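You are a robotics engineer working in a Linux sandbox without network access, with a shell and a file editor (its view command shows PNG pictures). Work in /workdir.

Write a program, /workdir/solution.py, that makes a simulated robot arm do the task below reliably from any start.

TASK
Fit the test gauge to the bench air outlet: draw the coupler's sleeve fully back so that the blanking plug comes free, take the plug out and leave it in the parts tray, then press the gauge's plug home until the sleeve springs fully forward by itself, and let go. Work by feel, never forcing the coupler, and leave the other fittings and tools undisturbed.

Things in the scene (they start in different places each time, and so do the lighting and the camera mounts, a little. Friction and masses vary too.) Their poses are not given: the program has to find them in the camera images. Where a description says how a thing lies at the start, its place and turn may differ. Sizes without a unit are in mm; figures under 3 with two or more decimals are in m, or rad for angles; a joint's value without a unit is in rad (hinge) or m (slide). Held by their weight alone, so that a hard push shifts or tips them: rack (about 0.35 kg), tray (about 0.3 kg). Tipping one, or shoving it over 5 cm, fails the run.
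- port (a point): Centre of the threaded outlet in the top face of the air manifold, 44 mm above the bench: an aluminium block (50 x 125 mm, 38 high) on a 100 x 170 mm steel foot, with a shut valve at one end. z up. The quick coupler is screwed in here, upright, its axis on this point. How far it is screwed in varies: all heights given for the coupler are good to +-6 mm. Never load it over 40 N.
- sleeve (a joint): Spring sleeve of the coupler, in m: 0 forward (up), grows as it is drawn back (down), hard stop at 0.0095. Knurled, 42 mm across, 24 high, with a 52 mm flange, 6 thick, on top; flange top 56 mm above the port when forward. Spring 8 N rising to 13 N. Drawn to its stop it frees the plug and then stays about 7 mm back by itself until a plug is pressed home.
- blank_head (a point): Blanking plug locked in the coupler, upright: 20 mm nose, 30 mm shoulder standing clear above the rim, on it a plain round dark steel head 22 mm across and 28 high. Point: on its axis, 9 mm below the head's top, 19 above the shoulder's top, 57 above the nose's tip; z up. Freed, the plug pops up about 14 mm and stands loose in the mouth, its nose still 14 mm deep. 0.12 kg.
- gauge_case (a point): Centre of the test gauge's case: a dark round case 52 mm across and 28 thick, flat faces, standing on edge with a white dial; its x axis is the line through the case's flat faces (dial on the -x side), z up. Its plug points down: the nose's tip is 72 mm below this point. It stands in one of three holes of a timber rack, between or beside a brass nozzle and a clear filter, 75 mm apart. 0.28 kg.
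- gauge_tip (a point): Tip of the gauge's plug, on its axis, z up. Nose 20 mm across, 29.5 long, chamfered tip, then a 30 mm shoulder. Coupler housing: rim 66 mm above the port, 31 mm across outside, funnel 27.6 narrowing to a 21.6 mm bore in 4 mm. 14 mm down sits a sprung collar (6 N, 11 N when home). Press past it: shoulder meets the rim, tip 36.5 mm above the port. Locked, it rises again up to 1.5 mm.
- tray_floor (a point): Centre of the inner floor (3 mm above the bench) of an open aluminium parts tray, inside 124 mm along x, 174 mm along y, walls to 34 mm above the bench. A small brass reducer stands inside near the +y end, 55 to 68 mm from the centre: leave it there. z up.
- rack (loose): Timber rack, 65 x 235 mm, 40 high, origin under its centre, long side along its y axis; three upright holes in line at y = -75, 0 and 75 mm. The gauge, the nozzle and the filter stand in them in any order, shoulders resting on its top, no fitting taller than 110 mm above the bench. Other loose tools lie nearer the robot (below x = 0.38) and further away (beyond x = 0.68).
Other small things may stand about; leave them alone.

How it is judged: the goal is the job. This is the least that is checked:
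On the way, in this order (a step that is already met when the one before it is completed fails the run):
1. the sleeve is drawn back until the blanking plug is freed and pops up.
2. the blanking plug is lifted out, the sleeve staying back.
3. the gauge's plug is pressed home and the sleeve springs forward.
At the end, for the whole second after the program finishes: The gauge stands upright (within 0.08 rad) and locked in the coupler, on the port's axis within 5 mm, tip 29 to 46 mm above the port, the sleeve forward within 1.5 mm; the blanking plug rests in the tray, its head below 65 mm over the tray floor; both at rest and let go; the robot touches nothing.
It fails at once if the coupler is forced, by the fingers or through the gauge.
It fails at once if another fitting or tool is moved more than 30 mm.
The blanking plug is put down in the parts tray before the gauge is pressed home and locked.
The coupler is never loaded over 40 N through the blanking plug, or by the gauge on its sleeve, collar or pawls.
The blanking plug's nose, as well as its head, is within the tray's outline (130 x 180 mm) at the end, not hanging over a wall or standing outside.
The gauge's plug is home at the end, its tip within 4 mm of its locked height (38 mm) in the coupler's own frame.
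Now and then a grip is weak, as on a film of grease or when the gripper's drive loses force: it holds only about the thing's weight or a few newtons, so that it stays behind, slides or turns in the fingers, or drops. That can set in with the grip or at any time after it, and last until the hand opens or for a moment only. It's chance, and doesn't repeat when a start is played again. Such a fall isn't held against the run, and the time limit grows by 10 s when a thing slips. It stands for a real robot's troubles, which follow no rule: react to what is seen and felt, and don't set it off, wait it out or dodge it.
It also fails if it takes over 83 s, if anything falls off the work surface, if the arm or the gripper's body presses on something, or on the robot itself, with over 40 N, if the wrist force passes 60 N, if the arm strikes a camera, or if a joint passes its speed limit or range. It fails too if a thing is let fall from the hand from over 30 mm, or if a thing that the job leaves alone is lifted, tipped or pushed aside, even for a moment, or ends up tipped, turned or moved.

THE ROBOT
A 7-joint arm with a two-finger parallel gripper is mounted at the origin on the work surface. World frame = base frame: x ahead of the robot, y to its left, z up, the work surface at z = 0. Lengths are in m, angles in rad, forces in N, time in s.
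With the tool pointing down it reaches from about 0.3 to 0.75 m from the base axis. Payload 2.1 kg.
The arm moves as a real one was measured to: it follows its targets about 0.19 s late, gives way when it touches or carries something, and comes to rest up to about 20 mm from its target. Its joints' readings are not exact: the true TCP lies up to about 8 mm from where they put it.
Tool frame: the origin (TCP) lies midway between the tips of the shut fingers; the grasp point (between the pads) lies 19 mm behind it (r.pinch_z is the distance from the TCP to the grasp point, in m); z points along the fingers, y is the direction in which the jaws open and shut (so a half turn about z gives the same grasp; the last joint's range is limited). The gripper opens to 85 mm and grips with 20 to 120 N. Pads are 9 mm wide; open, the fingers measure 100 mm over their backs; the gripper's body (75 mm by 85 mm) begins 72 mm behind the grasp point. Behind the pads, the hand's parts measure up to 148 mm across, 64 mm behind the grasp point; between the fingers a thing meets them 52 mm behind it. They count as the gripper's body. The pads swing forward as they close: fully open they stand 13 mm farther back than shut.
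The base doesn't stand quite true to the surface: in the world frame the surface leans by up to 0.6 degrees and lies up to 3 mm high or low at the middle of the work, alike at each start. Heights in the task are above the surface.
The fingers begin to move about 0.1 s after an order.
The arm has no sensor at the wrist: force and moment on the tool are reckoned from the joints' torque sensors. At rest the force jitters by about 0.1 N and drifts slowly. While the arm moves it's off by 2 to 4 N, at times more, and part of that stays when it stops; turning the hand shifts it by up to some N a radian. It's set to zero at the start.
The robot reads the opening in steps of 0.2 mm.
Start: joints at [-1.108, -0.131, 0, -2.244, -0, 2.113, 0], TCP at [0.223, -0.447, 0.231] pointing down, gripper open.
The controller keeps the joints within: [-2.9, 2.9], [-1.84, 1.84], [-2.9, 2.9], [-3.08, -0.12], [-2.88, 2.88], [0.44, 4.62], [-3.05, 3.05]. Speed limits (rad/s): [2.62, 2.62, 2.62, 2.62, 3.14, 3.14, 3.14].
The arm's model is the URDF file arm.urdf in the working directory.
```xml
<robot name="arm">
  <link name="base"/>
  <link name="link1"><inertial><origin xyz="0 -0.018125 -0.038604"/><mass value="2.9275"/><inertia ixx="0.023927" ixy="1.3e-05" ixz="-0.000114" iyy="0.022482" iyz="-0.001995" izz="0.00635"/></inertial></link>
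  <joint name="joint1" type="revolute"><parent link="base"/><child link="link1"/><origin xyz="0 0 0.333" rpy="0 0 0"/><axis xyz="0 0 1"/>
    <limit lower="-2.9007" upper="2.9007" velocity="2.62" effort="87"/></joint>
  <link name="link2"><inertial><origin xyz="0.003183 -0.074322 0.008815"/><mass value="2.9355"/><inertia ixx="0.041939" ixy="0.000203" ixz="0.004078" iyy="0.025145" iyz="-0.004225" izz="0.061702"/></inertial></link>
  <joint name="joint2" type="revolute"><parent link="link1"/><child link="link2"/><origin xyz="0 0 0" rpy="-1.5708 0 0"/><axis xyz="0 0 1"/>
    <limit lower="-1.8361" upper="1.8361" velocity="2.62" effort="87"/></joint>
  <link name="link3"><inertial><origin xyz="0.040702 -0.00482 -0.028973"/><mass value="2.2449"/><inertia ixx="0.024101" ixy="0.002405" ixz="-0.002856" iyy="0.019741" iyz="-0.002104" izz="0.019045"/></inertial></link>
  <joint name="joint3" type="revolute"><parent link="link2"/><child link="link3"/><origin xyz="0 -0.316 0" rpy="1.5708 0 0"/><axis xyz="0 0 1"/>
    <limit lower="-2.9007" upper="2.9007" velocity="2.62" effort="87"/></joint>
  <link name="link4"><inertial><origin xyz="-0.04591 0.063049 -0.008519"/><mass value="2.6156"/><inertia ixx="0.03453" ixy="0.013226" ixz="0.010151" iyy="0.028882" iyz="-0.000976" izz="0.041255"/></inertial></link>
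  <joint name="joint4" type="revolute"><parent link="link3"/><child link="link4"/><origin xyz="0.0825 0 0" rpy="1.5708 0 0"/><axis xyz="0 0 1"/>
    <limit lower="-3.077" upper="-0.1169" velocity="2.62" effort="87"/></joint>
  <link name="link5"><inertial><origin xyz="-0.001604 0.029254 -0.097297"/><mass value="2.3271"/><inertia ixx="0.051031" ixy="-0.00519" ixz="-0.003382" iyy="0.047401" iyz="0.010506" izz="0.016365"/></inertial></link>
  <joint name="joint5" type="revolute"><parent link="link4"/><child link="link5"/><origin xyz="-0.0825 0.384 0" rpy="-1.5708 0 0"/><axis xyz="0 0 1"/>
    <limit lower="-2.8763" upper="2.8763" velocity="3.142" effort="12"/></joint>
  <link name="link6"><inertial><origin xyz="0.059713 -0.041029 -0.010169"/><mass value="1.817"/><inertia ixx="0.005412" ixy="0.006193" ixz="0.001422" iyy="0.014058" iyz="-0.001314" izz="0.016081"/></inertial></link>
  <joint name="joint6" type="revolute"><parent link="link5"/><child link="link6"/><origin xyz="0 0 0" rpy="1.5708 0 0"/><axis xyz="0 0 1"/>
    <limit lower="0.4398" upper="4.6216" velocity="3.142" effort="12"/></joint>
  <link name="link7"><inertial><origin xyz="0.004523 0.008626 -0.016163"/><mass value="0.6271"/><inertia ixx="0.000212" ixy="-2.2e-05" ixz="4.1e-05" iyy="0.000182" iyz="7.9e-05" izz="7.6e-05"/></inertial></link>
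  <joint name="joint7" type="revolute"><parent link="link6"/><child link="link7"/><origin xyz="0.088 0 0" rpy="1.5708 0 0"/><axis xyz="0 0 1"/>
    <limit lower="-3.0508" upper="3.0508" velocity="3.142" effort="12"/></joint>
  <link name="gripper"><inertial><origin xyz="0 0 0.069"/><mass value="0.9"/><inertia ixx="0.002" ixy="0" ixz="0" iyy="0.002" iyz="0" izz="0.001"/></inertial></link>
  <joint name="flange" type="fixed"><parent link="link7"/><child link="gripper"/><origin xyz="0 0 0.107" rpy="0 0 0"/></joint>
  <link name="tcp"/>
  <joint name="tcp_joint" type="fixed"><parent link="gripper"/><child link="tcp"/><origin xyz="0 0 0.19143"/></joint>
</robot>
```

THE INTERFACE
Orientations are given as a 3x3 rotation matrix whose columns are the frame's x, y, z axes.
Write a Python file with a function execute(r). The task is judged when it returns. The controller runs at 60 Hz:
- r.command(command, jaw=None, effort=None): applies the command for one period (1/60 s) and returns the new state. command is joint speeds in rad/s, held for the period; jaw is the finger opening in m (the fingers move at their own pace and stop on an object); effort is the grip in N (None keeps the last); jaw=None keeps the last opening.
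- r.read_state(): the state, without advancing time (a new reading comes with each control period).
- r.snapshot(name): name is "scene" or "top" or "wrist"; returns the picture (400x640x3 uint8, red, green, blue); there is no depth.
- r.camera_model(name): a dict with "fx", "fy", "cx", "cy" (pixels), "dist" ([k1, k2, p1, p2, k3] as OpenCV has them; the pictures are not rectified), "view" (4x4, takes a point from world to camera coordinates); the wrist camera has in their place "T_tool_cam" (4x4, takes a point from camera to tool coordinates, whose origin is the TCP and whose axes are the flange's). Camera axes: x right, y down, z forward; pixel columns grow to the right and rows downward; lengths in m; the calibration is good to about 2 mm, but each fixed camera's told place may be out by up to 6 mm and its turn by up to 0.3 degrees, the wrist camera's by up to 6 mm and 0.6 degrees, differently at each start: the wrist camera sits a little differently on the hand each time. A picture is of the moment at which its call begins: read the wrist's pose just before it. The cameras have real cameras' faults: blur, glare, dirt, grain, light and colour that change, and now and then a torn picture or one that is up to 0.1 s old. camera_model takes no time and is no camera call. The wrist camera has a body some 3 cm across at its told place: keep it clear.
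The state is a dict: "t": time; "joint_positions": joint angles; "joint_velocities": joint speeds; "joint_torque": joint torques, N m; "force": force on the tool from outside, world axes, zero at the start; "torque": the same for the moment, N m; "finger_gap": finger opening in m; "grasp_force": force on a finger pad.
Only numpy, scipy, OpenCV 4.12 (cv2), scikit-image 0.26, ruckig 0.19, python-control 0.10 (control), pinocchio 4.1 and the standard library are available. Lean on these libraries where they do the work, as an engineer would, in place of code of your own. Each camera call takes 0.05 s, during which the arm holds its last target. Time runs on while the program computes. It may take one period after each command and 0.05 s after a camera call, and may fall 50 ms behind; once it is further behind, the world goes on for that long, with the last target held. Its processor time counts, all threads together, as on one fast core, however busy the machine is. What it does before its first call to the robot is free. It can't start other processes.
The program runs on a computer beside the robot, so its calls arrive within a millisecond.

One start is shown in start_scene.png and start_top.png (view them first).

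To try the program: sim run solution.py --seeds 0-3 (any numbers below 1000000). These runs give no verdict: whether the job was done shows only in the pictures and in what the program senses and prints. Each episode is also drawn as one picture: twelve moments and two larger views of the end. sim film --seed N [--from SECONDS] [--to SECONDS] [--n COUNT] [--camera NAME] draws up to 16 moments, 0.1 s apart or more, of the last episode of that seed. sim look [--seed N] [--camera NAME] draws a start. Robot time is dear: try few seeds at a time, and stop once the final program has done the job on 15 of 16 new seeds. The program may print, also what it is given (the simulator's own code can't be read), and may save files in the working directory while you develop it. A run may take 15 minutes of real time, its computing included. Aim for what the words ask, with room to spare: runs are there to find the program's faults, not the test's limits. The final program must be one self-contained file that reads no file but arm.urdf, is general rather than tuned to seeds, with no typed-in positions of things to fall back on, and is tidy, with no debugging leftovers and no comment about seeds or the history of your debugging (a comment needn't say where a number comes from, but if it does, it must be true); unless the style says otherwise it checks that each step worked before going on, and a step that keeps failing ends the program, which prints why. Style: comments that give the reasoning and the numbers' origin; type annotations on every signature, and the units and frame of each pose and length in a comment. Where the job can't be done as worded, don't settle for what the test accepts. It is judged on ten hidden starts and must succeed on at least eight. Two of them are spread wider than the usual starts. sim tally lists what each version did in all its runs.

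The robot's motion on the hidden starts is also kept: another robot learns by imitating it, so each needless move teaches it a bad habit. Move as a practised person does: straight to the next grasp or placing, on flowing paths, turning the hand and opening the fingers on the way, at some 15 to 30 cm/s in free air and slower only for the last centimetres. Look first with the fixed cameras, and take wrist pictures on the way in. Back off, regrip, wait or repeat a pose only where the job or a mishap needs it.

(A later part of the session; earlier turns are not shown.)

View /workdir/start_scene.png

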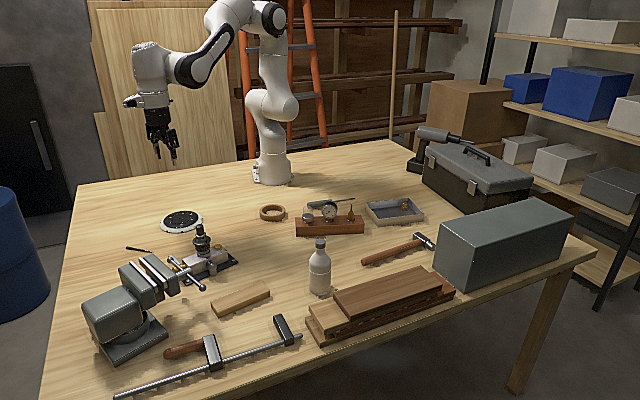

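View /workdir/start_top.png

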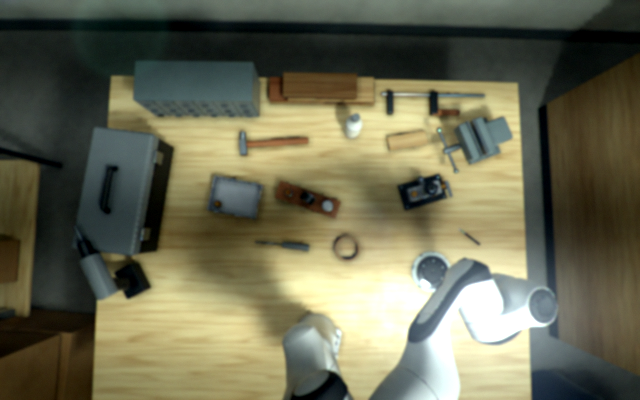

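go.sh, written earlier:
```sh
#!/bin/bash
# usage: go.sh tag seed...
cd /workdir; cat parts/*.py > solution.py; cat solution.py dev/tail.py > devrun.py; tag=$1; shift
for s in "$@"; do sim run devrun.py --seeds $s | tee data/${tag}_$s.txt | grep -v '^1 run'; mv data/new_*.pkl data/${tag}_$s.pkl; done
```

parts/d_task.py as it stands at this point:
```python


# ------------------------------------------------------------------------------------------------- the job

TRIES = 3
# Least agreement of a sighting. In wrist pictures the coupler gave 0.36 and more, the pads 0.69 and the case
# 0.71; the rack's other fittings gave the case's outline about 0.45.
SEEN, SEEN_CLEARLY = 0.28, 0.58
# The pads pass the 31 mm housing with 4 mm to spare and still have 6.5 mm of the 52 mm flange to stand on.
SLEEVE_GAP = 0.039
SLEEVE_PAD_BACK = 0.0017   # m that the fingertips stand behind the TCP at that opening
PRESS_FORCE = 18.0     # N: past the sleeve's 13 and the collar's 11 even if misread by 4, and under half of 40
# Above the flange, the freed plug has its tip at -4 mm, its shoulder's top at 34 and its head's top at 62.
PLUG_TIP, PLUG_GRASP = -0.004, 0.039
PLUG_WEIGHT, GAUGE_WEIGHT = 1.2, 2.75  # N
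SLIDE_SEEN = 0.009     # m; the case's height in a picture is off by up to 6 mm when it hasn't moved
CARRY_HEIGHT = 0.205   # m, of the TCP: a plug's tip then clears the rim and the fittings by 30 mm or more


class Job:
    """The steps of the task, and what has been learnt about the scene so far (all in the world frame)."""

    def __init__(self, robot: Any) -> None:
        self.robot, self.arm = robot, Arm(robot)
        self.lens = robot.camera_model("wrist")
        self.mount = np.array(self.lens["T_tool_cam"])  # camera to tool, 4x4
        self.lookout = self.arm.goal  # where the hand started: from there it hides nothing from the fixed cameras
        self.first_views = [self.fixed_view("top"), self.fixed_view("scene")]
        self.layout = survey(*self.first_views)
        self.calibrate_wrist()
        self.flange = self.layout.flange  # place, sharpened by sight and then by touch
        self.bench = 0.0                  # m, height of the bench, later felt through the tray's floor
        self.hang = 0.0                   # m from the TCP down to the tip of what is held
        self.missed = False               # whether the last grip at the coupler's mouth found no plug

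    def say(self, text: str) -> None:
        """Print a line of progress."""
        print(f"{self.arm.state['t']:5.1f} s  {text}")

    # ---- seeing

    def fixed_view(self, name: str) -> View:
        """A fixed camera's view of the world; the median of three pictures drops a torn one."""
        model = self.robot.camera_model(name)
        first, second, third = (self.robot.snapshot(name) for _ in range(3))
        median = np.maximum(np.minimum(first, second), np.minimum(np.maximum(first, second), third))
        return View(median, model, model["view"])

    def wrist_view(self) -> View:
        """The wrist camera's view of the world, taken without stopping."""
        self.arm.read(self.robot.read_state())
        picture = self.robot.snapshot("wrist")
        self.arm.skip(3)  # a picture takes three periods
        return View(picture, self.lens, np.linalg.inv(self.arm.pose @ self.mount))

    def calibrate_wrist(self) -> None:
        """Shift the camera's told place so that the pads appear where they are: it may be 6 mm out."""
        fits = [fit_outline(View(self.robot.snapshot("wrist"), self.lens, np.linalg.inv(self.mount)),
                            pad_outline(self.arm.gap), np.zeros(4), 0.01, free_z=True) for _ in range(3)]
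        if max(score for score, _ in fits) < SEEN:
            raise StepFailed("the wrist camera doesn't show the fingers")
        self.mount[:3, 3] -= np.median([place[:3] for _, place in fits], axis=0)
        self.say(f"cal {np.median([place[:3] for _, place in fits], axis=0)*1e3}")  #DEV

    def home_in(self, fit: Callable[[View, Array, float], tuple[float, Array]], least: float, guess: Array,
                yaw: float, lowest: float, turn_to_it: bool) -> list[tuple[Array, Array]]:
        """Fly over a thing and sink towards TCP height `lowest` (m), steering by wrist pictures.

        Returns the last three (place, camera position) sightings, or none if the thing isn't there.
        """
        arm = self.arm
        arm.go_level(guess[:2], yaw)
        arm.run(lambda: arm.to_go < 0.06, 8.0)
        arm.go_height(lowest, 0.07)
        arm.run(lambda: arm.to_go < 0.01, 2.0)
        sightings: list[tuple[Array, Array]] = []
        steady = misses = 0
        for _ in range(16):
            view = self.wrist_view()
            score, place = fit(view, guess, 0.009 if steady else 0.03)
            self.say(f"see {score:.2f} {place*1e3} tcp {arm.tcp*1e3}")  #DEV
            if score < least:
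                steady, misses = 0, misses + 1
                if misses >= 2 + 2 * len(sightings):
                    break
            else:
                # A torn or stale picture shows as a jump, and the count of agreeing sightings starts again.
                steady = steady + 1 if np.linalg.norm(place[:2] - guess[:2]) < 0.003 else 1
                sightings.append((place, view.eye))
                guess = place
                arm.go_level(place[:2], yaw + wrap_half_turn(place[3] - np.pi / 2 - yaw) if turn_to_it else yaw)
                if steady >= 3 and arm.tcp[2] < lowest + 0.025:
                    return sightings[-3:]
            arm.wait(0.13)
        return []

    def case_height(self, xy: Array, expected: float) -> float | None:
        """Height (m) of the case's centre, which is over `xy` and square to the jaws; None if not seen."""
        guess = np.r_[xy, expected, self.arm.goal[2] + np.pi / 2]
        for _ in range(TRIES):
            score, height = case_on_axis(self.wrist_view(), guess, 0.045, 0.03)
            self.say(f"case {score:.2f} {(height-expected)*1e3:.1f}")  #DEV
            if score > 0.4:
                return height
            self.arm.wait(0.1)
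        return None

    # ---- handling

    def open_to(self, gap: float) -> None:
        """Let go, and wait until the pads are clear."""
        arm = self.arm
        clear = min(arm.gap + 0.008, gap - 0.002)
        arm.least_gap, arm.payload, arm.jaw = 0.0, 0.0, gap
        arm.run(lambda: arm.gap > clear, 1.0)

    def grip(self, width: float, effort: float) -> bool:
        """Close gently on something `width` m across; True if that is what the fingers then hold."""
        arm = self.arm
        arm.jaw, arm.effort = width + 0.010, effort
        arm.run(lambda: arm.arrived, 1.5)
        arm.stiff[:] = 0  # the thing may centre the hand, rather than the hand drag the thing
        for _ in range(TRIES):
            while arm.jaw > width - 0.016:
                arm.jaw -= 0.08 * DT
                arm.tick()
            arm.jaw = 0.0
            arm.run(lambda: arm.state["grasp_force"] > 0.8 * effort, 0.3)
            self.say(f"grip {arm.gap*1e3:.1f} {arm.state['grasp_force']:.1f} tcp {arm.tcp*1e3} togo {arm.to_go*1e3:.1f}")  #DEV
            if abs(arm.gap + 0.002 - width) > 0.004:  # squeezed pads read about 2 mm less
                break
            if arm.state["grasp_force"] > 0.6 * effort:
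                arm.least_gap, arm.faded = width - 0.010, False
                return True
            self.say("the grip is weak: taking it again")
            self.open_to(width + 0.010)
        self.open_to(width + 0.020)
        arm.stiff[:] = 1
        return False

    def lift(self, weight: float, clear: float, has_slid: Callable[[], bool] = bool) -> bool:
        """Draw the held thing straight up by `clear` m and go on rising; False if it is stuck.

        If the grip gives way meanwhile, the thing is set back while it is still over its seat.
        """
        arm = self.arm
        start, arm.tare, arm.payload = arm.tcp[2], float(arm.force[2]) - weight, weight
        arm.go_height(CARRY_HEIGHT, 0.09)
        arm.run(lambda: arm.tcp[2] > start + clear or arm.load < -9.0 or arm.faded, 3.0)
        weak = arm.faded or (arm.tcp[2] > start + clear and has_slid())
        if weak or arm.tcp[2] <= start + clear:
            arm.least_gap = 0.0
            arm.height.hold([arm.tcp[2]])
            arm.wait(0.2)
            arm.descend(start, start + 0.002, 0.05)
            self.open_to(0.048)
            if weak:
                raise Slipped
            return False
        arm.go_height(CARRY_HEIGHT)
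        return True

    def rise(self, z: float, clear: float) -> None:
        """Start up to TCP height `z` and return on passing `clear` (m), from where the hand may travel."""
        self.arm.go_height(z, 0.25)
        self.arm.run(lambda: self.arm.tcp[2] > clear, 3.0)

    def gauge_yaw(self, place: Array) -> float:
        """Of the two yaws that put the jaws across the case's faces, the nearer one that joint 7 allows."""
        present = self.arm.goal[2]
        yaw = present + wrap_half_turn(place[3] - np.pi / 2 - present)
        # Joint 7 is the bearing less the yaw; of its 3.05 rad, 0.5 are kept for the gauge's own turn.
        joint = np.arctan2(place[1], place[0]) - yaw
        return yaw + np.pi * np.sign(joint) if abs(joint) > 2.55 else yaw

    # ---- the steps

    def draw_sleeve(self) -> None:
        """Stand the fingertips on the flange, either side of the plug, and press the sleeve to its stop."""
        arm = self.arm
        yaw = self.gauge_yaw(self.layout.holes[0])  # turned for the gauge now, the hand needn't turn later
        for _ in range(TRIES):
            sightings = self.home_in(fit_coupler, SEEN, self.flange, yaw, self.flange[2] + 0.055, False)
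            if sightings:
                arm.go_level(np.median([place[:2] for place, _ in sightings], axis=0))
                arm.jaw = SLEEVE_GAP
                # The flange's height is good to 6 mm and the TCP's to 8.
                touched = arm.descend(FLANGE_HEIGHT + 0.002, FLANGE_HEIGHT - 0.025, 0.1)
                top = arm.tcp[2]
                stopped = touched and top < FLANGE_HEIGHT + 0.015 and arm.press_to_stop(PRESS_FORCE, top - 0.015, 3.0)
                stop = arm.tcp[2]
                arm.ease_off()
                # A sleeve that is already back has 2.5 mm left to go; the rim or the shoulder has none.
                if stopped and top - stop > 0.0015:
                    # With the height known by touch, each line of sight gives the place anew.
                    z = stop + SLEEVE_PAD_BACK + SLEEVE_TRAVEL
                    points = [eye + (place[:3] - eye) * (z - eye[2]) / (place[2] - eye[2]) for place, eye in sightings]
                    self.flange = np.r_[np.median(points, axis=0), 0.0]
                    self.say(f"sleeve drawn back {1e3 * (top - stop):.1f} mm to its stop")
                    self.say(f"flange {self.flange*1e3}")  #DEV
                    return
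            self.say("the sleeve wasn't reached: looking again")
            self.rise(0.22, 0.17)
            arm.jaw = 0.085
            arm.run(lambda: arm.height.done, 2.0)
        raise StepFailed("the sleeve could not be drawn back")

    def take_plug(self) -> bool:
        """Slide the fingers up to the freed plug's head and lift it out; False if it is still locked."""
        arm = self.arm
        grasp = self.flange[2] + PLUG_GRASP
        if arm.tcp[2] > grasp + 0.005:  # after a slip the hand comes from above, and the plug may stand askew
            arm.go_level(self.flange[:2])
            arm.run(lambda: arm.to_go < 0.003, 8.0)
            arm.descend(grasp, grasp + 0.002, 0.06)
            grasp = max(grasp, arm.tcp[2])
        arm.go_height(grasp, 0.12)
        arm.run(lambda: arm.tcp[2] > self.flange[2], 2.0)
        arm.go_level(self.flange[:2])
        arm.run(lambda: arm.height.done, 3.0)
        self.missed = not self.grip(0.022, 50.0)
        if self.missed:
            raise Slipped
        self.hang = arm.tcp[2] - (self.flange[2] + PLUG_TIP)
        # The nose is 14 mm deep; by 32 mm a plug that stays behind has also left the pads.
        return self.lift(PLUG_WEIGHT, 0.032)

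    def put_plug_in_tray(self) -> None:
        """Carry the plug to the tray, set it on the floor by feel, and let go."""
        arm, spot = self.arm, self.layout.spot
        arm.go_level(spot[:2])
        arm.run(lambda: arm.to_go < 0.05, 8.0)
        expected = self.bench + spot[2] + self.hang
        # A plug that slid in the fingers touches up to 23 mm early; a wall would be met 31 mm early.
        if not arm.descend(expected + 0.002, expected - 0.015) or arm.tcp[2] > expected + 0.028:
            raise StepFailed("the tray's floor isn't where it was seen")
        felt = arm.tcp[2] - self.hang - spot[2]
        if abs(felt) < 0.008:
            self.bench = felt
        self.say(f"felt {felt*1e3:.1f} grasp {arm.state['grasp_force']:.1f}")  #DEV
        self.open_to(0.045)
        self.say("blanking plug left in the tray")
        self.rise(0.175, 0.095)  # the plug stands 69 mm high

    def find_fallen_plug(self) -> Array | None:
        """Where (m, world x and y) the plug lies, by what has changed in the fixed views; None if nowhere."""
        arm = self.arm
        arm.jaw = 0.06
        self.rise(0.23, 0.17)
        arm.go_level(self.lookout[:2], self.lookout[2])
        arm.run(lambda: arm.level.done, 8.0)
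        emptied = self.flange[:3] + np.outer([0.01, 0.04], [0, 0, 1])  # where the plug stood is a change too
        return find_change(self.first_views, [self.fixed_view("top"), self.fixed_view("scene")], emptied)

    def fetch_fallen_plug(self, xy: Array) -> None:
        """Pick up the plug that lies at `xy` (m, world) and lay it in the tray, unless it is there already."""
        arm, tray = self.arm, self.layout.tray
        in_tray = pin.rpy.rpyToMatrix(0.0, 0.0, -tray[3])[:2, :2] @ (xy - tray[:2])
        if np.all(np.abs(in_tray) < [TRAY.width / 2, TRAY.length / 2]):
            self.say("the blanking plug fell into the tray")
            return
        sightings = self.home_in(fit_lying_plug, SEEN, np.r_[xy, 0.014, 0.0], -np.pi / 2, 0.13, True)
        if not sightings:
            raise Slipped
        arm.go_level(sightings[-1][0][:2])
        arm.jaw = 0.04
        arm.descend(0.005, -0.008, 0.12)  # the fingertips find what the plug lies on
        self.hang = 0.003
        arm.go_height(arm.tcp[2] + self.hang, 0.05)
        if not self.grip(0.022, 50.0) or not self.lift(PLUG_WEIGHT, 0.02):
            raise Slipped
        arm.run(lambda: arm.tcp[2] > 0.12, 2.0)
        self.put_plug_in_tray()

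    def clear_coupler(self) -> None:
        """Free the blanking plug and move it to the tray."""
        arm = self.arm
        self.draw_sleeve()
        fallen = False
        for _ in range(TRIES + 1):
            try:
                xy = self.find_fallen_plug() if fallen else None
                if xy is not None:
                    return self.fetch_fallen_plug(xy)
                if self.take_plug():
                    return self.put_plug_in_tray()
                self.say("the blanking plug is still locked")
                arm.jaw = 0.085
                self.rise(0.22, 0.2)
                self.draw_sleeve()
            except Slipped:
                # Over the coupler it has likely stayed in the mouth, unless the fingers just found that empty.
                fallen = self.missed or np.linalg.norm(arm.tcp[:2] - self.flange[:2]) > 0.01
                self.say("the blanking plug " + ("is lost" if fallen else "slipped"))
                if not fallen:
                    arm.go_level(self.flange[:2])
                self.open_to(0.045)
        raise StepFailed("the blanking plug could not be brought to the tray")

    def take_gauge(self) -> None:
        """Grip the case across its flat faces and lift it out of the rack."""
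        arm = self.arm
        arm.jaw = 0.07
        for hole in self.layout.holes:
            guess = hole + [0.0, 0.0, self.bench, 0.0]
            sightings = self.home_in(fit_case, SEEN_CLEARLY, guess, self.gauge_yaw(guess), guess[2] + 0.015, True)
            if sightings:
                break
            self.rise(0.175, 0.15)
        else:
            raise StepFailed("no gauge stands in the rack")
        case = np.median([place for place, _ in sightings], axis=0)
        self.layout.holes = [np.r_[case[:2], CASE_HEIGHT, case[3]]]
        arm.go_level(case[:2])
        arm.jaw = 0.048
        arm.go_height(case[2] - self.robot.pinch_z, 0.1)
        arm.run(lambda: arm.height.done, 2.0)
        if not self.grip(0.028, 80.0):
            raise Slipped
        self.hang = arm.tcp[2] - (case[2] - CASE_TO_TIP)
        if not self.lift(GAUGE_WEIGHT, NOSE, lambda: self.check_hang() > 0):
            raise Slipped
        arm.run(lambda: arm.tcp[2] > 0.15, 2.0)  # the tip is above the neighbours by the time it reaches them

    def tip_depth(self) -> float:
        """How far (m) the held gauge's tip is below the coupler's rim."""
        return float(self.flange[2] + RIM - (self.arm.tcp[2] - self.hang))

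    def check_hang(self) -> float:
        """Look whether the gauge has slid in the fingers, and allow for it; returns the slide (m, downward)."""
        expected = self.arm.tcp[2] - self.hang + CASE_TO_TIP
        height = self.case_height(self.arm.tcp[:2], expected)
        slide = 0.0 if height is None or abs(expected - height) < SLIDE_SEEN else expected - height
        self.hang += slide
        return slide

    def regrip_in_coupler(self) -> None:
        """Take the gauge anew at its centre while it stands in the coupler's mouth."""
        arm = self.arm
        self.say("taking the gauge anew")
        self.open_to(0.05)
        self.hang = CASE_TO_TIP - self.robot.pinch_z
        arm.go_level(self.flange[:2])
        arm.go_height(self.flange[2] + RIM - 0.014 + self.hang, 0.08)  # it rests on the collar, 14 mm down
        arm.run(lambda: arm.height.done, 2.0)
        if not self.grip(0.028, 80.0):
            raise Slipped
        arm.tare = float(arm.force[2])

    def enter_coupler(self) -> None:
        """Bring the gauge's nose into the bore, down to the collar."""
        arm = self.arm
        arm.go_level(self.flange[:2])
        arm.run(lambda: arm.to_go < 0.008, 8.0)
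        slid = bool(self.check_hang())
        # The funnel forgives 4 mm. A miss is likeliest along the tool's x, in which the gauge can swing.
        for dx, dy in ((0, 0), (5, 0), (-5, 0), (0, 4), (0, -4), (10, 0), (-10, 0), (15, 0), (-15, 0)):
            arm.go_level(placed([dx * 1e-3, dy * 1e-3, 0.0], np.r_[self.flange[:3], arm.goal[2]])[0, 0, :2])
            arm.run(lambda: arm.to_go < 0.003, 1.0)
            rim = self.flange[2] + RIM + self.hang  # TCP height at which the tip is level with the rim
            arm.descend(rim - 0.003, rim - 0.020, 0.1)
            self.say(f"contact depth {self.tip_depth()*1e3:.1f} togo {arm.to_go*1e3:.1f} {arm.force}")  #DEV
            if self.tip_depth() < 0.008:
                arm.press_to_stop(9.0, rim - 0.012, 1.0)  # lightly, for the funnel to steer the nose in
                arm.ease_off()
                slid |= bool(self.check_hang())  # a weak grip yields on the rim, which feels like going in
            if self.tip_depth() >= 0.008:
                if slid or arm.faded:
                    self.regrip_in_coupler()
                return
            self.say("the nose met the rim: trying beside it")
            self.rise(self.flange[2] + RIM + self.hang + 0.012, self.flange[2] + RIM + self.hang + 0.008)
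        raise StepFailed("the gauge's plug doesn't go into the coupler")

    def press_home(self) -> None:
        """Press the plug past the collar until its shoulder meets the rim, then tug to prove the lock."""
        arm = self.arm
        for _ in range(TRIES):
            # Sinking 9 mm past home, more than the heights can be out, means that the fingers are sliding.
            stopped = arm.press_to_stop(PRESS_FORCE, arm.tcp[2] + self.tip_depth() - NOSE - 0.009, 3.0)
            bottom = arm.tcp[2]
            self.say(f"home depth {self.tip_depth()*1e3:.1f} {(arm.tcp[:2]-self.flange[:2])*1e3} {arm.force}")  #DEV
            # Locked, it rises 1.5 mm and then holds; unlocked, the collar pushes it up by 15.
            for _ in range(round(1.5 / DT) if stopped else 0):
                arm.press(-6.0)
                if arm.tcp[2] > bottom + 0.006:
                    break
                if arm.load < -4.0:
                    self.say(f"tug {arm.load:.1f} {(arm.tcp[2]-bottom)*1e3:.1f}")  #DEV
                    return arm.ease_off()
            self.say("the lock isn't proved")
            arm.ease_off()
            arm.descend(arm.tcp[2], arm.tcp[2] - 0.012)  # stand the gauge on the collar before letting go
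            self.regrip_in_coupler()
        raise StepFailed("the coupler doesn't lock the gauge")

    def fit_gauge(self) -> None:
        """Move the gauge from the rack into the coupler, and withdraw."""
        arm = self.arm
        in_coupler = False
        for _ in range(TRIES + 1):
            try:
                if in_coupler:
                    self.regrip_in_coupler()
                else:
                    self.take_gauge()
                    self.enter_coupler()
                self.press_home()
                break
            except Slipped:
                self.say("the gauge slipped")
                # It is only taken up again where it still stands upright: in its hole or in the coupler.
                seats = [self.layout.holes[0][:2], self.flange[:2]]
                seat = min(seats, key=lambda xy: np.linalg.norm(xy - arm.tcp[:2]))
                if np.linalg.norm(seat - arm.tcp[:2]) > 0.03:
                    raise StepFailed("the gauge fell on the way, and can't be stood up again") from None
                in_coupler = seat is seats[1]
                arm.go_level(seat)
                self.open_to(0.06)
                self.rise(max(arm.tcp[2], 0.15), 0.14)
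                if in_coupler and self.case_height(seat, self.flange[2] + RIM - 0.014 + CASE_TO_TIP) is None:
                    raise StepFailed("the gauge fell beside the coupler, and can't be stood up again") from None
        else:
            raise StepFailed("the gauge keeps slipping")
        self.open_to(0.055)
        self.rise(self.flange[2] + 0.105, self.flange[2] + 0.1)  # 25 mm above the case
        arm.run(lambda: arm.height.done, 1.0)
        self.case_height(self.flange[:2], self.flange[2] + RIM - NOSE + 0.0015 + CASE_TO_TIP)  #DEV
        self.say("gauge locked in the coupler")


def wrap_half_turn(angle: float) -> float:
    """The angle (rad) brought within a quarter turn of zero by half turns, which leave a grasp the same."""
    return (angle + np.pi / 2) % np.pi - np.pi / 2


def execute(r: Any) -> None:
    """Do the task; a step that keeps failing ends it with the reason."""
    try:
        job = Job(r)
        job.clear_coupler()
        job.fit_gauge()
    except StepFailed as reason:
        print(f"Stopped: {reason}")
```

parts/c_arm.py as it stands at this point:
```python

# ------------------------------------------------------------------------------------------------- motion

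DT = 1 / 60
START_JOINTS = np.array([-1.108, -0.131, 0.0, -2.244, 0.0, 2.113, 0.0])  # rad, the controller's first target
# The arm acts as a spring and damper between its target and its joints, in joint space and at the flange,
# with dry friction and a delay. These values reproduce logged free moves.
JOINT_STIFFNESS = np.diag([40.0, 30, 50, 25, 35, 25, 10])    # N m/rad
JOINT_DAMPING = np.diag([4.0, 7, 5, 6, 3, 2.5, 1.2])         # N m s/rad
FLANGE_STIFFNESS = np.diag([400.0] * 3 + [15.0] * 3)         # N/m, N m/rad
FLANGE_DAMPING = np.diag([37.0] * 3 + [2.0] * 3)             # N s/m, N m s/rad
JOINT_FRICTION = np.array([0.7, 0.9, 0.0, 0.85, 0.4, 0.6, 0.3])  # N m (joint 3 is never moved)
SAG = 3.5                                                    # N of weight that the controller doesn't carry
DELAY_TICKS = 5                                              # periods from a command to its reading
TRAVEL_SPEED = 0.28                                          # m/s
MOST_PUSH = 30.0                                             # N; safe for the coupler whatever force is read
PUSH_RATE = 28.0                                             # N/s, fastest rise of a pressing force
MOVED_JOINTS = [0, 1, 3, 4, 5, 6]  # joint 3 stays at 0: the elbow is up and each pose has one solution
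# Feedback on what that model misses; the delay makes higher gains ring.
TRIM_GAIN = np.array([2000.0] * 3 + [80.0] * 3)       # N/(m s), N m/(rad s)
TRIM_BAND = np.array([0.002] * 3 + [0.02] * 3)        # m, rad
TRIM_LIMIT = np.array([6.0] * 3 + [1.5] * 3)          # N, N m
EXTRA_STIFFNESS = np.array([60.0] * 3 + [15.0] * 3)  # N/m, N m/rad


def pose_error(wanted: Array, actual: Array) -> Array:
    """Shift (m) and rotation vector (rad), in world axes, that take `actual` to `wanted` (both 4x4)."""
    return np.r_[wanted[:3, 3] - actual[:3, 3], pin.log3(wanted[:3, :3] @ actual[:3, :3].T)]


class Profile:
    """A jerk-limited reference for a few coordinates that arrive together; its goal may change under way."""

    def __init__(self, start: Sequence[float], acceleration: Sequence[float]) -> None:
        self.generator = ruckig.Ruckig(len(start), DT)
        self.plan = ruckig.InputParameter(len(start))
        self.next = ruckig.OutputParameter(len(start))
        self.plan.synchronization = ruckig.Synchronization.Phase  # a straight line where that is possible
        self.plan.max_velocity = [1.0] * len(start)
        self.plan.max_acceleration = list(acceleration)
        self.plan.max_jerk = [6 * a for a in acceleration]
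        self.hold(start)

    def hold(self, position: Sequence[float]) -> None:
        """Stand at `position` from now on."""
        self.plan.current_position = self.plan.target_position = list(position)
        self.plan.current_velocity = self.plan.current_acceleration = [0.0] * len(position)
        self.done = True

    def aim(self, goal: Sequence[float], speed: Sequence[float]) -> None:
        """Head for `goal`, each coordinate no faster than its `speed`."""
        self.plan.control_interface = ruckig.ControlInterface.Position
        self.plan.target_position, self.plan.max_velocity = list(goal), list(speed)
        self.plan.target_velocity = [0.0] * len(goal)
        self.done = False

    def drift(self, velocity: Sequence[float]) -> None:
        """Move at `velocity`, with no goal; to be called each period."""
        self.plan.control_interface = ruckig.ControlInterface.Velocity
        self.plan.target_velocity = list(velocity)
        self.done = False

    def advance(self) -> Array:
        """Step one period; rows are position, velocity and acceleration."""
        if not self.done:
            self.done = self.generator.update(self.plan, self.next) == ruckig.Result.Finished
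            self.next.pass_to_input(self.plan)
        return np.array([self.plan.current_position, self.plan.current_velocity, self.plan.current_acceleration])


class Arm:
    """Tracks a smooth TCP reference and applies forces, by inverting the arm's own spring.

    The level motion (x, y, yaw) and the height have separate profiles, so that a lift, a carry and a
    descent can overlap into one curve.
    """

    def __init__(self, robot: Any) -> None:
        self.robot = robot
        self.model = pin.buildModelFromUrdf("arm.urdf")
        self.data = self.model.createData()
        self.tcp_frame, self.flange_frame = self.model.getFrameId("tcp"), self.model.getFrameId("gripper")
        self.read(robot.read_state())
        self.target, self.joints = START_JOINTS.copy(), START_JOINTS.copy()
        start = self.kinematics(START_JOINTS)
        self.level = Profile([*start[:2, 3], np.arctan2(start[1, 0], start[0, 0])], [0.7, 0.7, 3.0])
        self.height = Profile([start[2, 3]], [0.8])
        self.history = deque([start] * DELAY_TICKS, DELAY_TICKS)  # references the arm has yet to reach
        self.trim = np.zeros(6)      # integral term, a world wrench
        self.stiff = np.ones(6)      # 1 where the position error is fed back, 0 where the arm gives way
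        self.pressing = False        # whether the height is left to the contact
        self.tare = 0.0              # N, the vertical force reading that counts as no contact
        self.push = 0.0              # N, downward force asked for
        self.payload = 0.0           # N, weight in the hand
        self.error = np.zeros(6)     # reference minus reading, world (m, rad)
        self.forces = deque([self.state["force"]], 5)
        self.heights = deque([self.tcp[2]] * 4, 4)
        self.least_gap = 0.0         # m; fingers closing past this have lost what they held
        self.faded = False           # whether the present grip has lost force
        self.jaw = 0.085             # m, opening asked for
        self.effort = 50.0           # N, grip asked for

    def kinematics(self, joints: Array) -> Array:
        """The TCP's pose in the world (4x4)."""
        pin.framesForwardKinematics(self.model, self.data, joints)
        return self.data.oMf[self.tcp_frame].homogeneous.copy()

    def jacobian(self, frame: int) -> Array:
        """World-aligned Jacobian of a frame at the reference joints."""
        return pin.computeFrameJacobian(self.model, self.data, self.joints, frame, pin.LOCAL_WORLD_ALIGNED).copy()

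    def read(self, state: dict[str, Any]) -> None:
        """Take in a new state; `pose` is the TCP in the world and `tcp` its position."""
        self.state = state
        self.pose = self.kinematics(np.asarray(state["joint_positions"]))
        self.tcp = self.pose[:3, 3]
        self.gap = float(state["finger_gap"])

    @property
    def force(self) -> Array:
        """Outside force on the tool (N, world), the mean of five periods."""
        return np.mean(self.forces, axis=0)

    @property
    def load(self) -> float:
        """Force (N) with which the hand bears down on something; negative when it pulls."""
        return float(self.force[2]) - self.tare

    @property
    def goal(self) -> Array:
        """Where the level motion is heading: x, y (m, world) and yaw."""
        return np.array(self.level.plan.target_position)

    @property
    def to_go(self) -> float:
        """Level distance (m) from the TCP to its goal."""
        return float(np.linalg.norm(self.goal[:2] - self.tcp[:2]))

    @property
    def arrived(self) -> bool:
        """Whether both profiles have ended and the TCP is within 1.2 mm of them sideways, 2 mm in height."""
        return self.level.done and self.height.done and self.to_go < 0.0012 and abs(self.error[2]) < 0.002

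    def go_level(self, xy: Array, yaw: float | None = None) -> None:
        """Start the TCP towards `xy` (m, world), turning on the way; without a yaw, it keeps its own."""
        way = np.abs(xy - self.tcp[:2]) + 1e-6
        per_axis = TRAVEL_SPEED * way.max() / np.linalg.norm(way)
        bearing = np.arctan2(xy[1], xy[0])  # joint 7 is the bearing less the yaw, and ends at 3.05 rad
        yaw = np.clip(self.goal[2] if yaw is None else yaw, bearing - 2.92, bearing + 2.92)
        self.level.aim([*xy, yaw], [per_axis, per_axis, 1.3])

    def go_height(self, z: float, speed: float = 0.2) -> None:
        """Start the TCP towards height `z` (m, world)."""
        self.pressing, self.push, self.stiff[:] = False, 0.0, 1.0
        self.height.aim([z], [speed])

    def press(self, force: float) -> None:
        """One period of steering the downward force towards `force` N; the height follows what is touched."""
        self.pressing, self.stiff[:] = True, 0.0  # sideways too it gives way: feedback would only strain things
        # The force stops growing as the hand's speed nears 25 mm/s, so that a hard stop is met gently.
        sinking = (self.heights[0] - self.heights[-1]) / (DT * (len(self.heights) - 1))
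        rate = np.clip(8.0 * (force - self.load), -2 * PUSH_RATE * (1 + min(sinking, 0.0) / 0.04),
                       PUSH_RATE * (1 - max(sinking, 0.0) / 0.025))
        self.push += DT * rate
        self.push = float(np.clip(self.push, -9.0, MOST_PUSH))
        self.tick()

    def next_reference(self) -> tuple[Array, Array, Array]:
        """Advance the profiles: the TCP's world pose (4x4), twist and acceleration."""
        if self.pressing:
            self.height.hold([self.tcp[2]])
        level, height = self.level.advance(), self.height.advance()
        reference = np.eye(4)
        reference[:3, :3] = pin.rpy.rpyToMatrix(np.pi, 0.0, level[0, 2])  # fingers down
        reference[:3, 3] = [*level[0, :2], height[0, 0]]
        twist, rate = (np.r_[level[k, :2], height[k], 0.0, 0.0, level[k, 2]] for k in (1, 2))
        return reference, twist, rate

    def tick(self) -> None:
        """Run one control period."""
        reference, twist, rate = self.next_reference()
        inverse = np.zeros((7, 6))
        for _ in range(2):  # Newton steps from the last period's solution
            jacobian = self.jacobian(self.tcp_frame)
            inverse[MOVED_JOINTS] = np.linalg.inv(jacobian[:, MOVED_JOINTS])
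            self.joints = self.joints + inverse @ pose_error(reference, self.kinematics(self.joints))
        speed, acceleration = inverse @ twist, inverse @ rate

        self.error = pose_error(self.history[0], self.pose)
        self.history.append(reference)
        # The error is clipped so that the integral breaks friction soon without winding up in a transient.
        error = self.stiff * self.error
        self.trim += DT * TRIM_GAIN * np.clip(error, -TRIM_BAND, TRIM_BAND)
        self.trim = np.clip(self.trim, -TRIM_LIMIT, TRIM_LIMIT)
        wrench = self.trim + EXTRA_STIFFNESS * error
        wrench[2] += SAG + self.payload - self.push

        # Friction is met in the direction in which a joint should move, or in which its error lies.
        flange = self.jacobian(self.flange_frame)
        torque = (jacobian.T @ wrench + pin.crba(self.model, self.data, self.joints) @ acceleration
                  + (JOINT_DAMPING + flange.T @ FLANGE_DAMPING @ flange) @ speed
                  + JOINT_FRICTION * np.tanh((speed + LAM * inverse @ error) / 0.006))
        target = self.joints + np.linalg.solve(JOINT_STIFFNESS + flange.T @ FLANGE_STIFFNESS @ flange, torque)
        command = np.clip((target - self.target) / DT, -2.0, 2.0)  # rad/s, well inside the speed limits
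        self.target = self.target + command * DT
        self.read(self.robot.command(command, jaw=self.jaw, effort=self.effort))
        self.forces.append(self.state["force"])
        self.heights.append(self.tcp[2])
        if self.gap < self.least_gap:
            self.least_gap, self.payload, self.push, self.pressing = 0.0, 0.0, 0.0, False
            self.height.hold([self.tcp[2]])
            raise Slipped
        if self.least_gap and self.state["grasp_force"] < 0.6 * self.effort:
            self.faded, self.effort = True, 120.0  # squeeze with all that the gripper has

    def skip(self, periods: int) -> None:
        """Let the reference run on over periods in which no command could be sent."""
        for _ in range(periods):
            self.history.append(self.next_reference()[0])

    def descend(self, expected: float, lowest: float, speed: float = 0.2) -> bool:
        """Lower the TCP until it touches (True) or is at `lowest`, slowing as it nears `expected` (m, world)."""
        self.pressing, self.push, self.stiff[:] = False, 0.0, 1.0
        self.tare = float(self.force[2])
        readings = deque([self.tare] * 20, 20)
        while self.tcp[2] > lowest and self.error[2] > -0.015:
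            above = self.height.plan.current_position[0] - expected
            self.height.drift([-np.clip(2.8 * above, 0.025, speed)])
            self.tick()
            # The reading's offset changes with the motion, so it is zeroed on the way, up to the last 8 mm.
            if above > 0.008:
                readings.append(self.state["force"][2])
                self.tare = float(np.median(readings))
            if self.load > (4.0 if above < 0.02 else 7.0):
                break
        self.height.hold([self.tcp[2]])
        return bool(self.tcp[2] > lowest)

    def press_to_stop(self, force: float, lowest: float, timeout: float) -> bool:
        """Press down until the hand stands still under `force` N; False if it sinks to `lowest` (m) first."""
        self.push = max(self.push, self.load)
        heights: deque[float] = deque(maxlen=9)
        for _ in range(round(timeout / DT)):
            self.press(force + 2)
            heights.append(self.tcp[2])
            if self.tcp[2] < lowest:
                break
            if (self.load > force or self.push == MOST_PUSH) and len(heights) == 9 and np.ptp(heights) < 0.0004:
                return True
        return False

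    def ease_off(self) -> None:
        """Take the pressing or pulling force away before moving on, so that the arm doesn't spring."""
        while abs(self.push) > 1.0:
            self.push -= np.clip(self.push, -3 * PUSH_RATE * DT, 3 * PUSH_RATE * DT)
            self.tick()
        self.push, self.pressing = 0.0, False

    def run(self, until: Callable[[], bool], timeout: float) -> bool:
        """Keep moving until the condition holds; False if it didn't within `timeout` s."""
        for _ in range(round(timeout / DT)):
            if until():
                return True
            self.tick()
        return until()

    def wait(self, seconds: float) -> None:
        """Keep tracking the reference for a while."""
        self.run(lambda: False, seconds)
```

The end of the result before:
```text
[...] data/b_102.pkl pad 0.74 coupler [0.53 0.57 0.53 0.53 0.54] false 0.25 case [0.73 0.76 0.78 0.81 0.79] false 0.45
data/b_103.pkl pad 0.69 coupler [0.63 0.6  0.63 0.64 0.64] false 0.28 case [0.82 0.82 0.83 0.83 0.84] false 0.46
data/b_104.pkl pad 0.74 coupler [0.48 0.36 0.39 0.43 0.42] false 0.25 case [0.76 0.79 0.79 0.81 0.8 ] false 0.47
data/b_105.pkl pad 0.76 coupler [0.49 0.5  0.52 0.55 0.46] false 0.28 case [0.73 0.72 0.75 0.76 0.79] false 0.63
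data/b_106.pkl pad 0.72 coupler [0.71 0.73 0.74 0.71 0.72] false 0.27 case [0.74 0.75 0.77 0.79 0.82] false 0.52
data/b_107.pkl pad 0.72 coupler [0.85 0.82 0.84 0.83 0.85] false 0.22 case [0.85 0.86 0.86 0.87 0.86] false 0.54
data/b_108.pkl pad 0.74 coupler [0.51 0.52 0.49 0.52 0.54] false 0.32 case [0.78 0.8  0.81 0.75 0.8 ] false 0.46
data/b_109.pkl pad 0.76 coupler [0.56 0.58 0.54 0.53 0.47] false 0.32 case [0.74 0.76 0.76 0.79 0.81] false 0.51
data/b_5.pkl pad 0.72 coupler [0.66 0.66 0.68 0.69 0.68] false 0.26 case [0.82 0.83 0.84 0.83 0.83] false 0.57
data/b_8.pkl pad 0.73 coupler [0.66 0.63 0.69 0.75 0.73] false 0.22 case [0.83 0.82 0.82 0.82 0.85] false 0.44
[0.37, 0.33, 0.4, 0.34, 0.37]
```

```bash
cd /workdir; sed -i 's/LAM \* inverse/3.0 * inverse/; s/\[2000.0\] \* 3/[1400.0] * 3/' parts/c_arm.py
python - <<'E'
s=open('parts/d_task.py').read()
a='''        for _ in range(TRIES):
            # Sinking 9 mm'''
assert a in s
s=s.replace(a,'''        for attempt in range(TRIES):
            # Sinking 9 mm''').replace('''            # Locked, it rises 1.5 mm''','''            # A stop well short of home is a jam, unless the gauge was taken anew when it was already locked.
            stopped = stopped and (attempt > 0 or self.tip_depth() > NOSE - 0.010)
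            # Locked, it rises 1.5 mm''')
open('parts/d_task.py','w').write(s)
E
mk(){ (cat dev/inj_tail.py; echo "_INJ=$1") > dev/inj_now.py; }
mk '[("a.gap<.023 and _d(a,j.flange)>.03",.04,.2),("a.gap>.024 and a.tcp[2]>.07",.031,.3),("a.gap>.024 and a.pressing and a.push>10",.030,.7)]'
EXTRA=dev/inj_now.py ./go.sh i 104; EXTRA=dev/inj_now.py ./go.sh i 1
```

```text
seed 104: ran (38.88 s, 0.28 s of it while the program computed)
  peaks (forces smoothed over 0.04 s; joint_speed as a share of its limit): {'wrist_N': 20.77, 'joint_speed': 0.29}
  printed:
      0.0 s  cal [ 4.1  0.3 -1.5]
      2.0 s  see 0.48 [ 482.3 -351.3  100.     0. ] tcp [ 475.9 -347.1  227.5]
      2.1 s  see 0.38 [ 482.5 -351.3  100.     0. ] tcp [ 485.8 -343.8  215.2]
      2.3 s  see 0.39 [ 482.3 -351.2  100.     0. ] tcp [ 484.5 -348.8  202.2]
      2.5 s  see 0.43 [ 482.9 -351.   100.     0. ] tcp [ 483.1 -350.1  189.5]
      2.7 s  see 0.41 [ 482.9 -350.6  100.     0. ] tcp [ 483.  -350.5  176.8]
      5.4 s  sleeve drawn back 9.9 mm to its stop
      5.4 s  flange [ 482.9 -351.   100.     0. ]
      6.5 s  grip 19.2 50.3 tcp [ 483.9 -351.7  138.9] togo 1.2
    INJECT a.gap<.023 and _d(a,j.flange)>.03 7.5
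    INJECT a.gap>.024 and a.tcp[2]>.07 7.7
      8.2 s  the blanking plug is lost
     13.7 s  see 0.71 [ 544.1 -165.3   14.  -324.1] tcp [ 541.7 -165.   227.1]
     13.9 s  see 0.71 [ 544.9 -165.2   14.  -336.6] tcp [ 550.1 -157.   215.3]
     14.1 s  see 0.73 [ 544.8 -165.2   14.  -349.1] tcp [ 548.7 -158.1  202.1]
     14.3 s  see 0.70 [ 544.8 -164.8   14.  -324.1] tcp [ 546.9 -160.1  189.1]
     14.5 s  see 0.72 [ 544.5 -164.8   14.  -311.6] tcp [ 545.9 -162.5  176.5]
     14.7 s  see 0.72 [ 544.5 -164.6   14.  -319.1] tcp [ 545.6 -163.   163.8]
     14.8 s  see 0.76 [ 545.2 -163.7   14.  -326.6] tcp [ 545.4 -163.   150.9]
     17.5 s  grip 19.0 49.6 tcp [ 545.  -163.7    3.7] togo 0.2
     21.5 s  felt 1.4 grasp 49.7
     21.7 s  blanking plug left in the tray
     23.6 s  see 0.77 [547.5 296.9  83.9 212. ] tcp [542.5 297.8 171.6]
     23.8 s  see 0.79 [547.5 297.   83.9 204.5] tcp [540.7 306.5 158.1]
     24.0 s  see 0.80 [547.3 297.4  83.9 204.5] tcp [544.  301.9 145. ]
     24.2 s  see 0.81 [547.  297.5  83.9 204.5] tcp [545.8 299.3 132.3]
     24.4 s  see 0.81 [546.9 297.7  83.9 204.5] tcp [547.2 297.2 119.4]
     25.4 s  grip 26.3 80.8 tcp [547.6 297.5  65.2] togo 0.6
     26.0 s  case 0.72 -2.0
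     29.1 s  case 0.74 -2.0
     30.9 s  contact depth 17.6 togo 1.4 [-1.1 -0.8  0.5]
    INJECT a.gap>.024 and a.pressing and a.push>10 31.1
     32.1 s  home depth 38.7 [-1.5  4.3] [ 1.  -1.6  5.6]
     32.1 s  the lock isn't proved
     33.2 s  taking the gauge anew
     34.7 s  grip 25.5 79.3 tcp [ 483.4 -352.   148.8] togo 1.1
     35.7 s  home depth 19.0 [-0.8  0.4] [ 0.8  1.4 17.5]
     36.4 s  tug -4.4 2.4
     37.4 s  case 0.63 0.0
     37.4 s  gauge locked in the coupler
seed 104 drawn, picture: /workdir/pics/film_50_104.png
seed 1: ran (44.46 s, 0.31 s of it while the program computed)
  peaks (forces smoothed over 0.04 s; joint_speed as a share of its limit): {'wrist_N': 22.14, 'joint_speed': 0.35}
  printed:
      0.0 s  cal [ 3.7  2.8 -0.8]
      2.2 s  see 0.57 [ 543.3 -434.7  100.     0. ] tcp [ 538.6 -416.5  227.9]
      2.4 s  see 0.79 [ 543.5 -435.5  100.     0. ] tcp [ 549.4 -416.2  215. ]
      2.6 s  see 0.80 [ 543.6 -435.   100.     0. ] tcp [ 546.8 -423.4  201.5]
      2.8 s  see 0.80 [ 543.6 -434.5  100.     0. ] tcp [ 545.1 -433.9  189.5]
      3.0 s  see 0.84 [ 543.9 -434.2  100.     0. ] tcp [ 544.  -434.7  177.1]
      5.4 s  sleeve drawn back 10.0 mm to its stop
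      5.4 s  flange [ 543.5 -434.2  101.3    0. ]
      6.5 s  grip 19.2 50.3 tcp [ 544.3 -435.   140. ] togo 1.2
    INJECT a.gap<.023 and _d(a,j.flange)>.03 7.5
    INJECT a.gap>.024 and a.tcp[2]>.07 7.7
      8.2 s  the blanking plug is lost
     13.3 s  see 0.67 [ 534.9 -229.6   14.    -4.1] tcp [ 532.9 -230.2  226.3]
     13.5 s  see 0.71 [ 535.1 -229.9   14.    13.4] tcp [ 541.7 -224.7  214.2]
     13.7 s  see 0.71 [ 535.4 -230.1   14.    13.4] tcp [ 536.8 -227.5  201.2]
     13.9 s  see 0.69 [ 535.6 -229.5   14.    18.4] tcp [ 535.6 -228.4  188.1]
     14.1 s  see 0.69 [ 535.5 -229.    14.    18.4] tcp [ 535.6 -229.1  175.3]
     14.2 s  see 0.71 [ 535.6 -228.6   14.     5.9] tcp [ 535.7 -229.1  162.6]
     14.4 s  see 0.69 [ 535.7 -229.3   14.    18.4] tcp [ 535.5 -229.   149.7]
     17.5 s  grip 18.8 49.5 tcp [ 535.5 -230.3    3.4] togo 0.9
     22.8 s  felt 3.9 grasp 49.6
     23.0 s  blanking plug left in the tray
     25.7 s  see 0.74 [446.8 -84.2  86.4 586.8] tcp [452.9 -51.6 171.8]
     25.9 s  see 0.76 [448.8 -75.4  86.4 579.3] tcp [448.1 -62.2 159.5]
     26.1 s  see 0.76 [448.9 -74.7  86.4 586.8] tcp [447.8 -62.4 146.5]
     26.2 s  see 0.79 [448.7 -74.5  86.4 579.3] tcp [448.3 -65.9 133.4]
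     26.4 s  see 0.81 [448.2 -74.2  86.4 609.3] tcp [448.6 -70.6 120.5]
     27.4 s  grip 26.1 80.3 tcp [449.6 -74.5  67.5] togo 1.0
     28.0 s  case 0.62 -2.0
     30.1 s  case 0.60 -2.0
     31.7 s  contact depth 12.6 togo 0.8 [-0.6  2.2  0.5]
    INJECT a.gap>.024 and a.pressing and a.push>10 31.9
     33.1 s  home depth 38.8 [-2.   3.3] [0.2 1.3 7.4]
     33.1 s  the lock isn't proved
     34.2 s  taking the gauge anew
     36.2 s  grip 25.5 79.3 tcp [ 544.3 -435.   150.1] togo 1.2
     38.0 s  home depth 38.8 [-2.3  3.9] [ 3.8  2.9 17.9]
     38.0 s  the lock isn't proved
     39.0 s  taking the gauge anew
     40.5 s  grip 25.5 79.4 tcp [ 544.2 -434.9  150.6] togo 1.0
     41.4 s  home depth 16.2 [-0.1  0.1] [ 2.4  2.3 18.2]
     42.0 s  tug -4.6 2.5
     43.0 s  case 0.68 2.0
     43.0 s  gauge locked in the coupler
seed 1 drawn, picture: /workdir/pics/film_51_1.png
```

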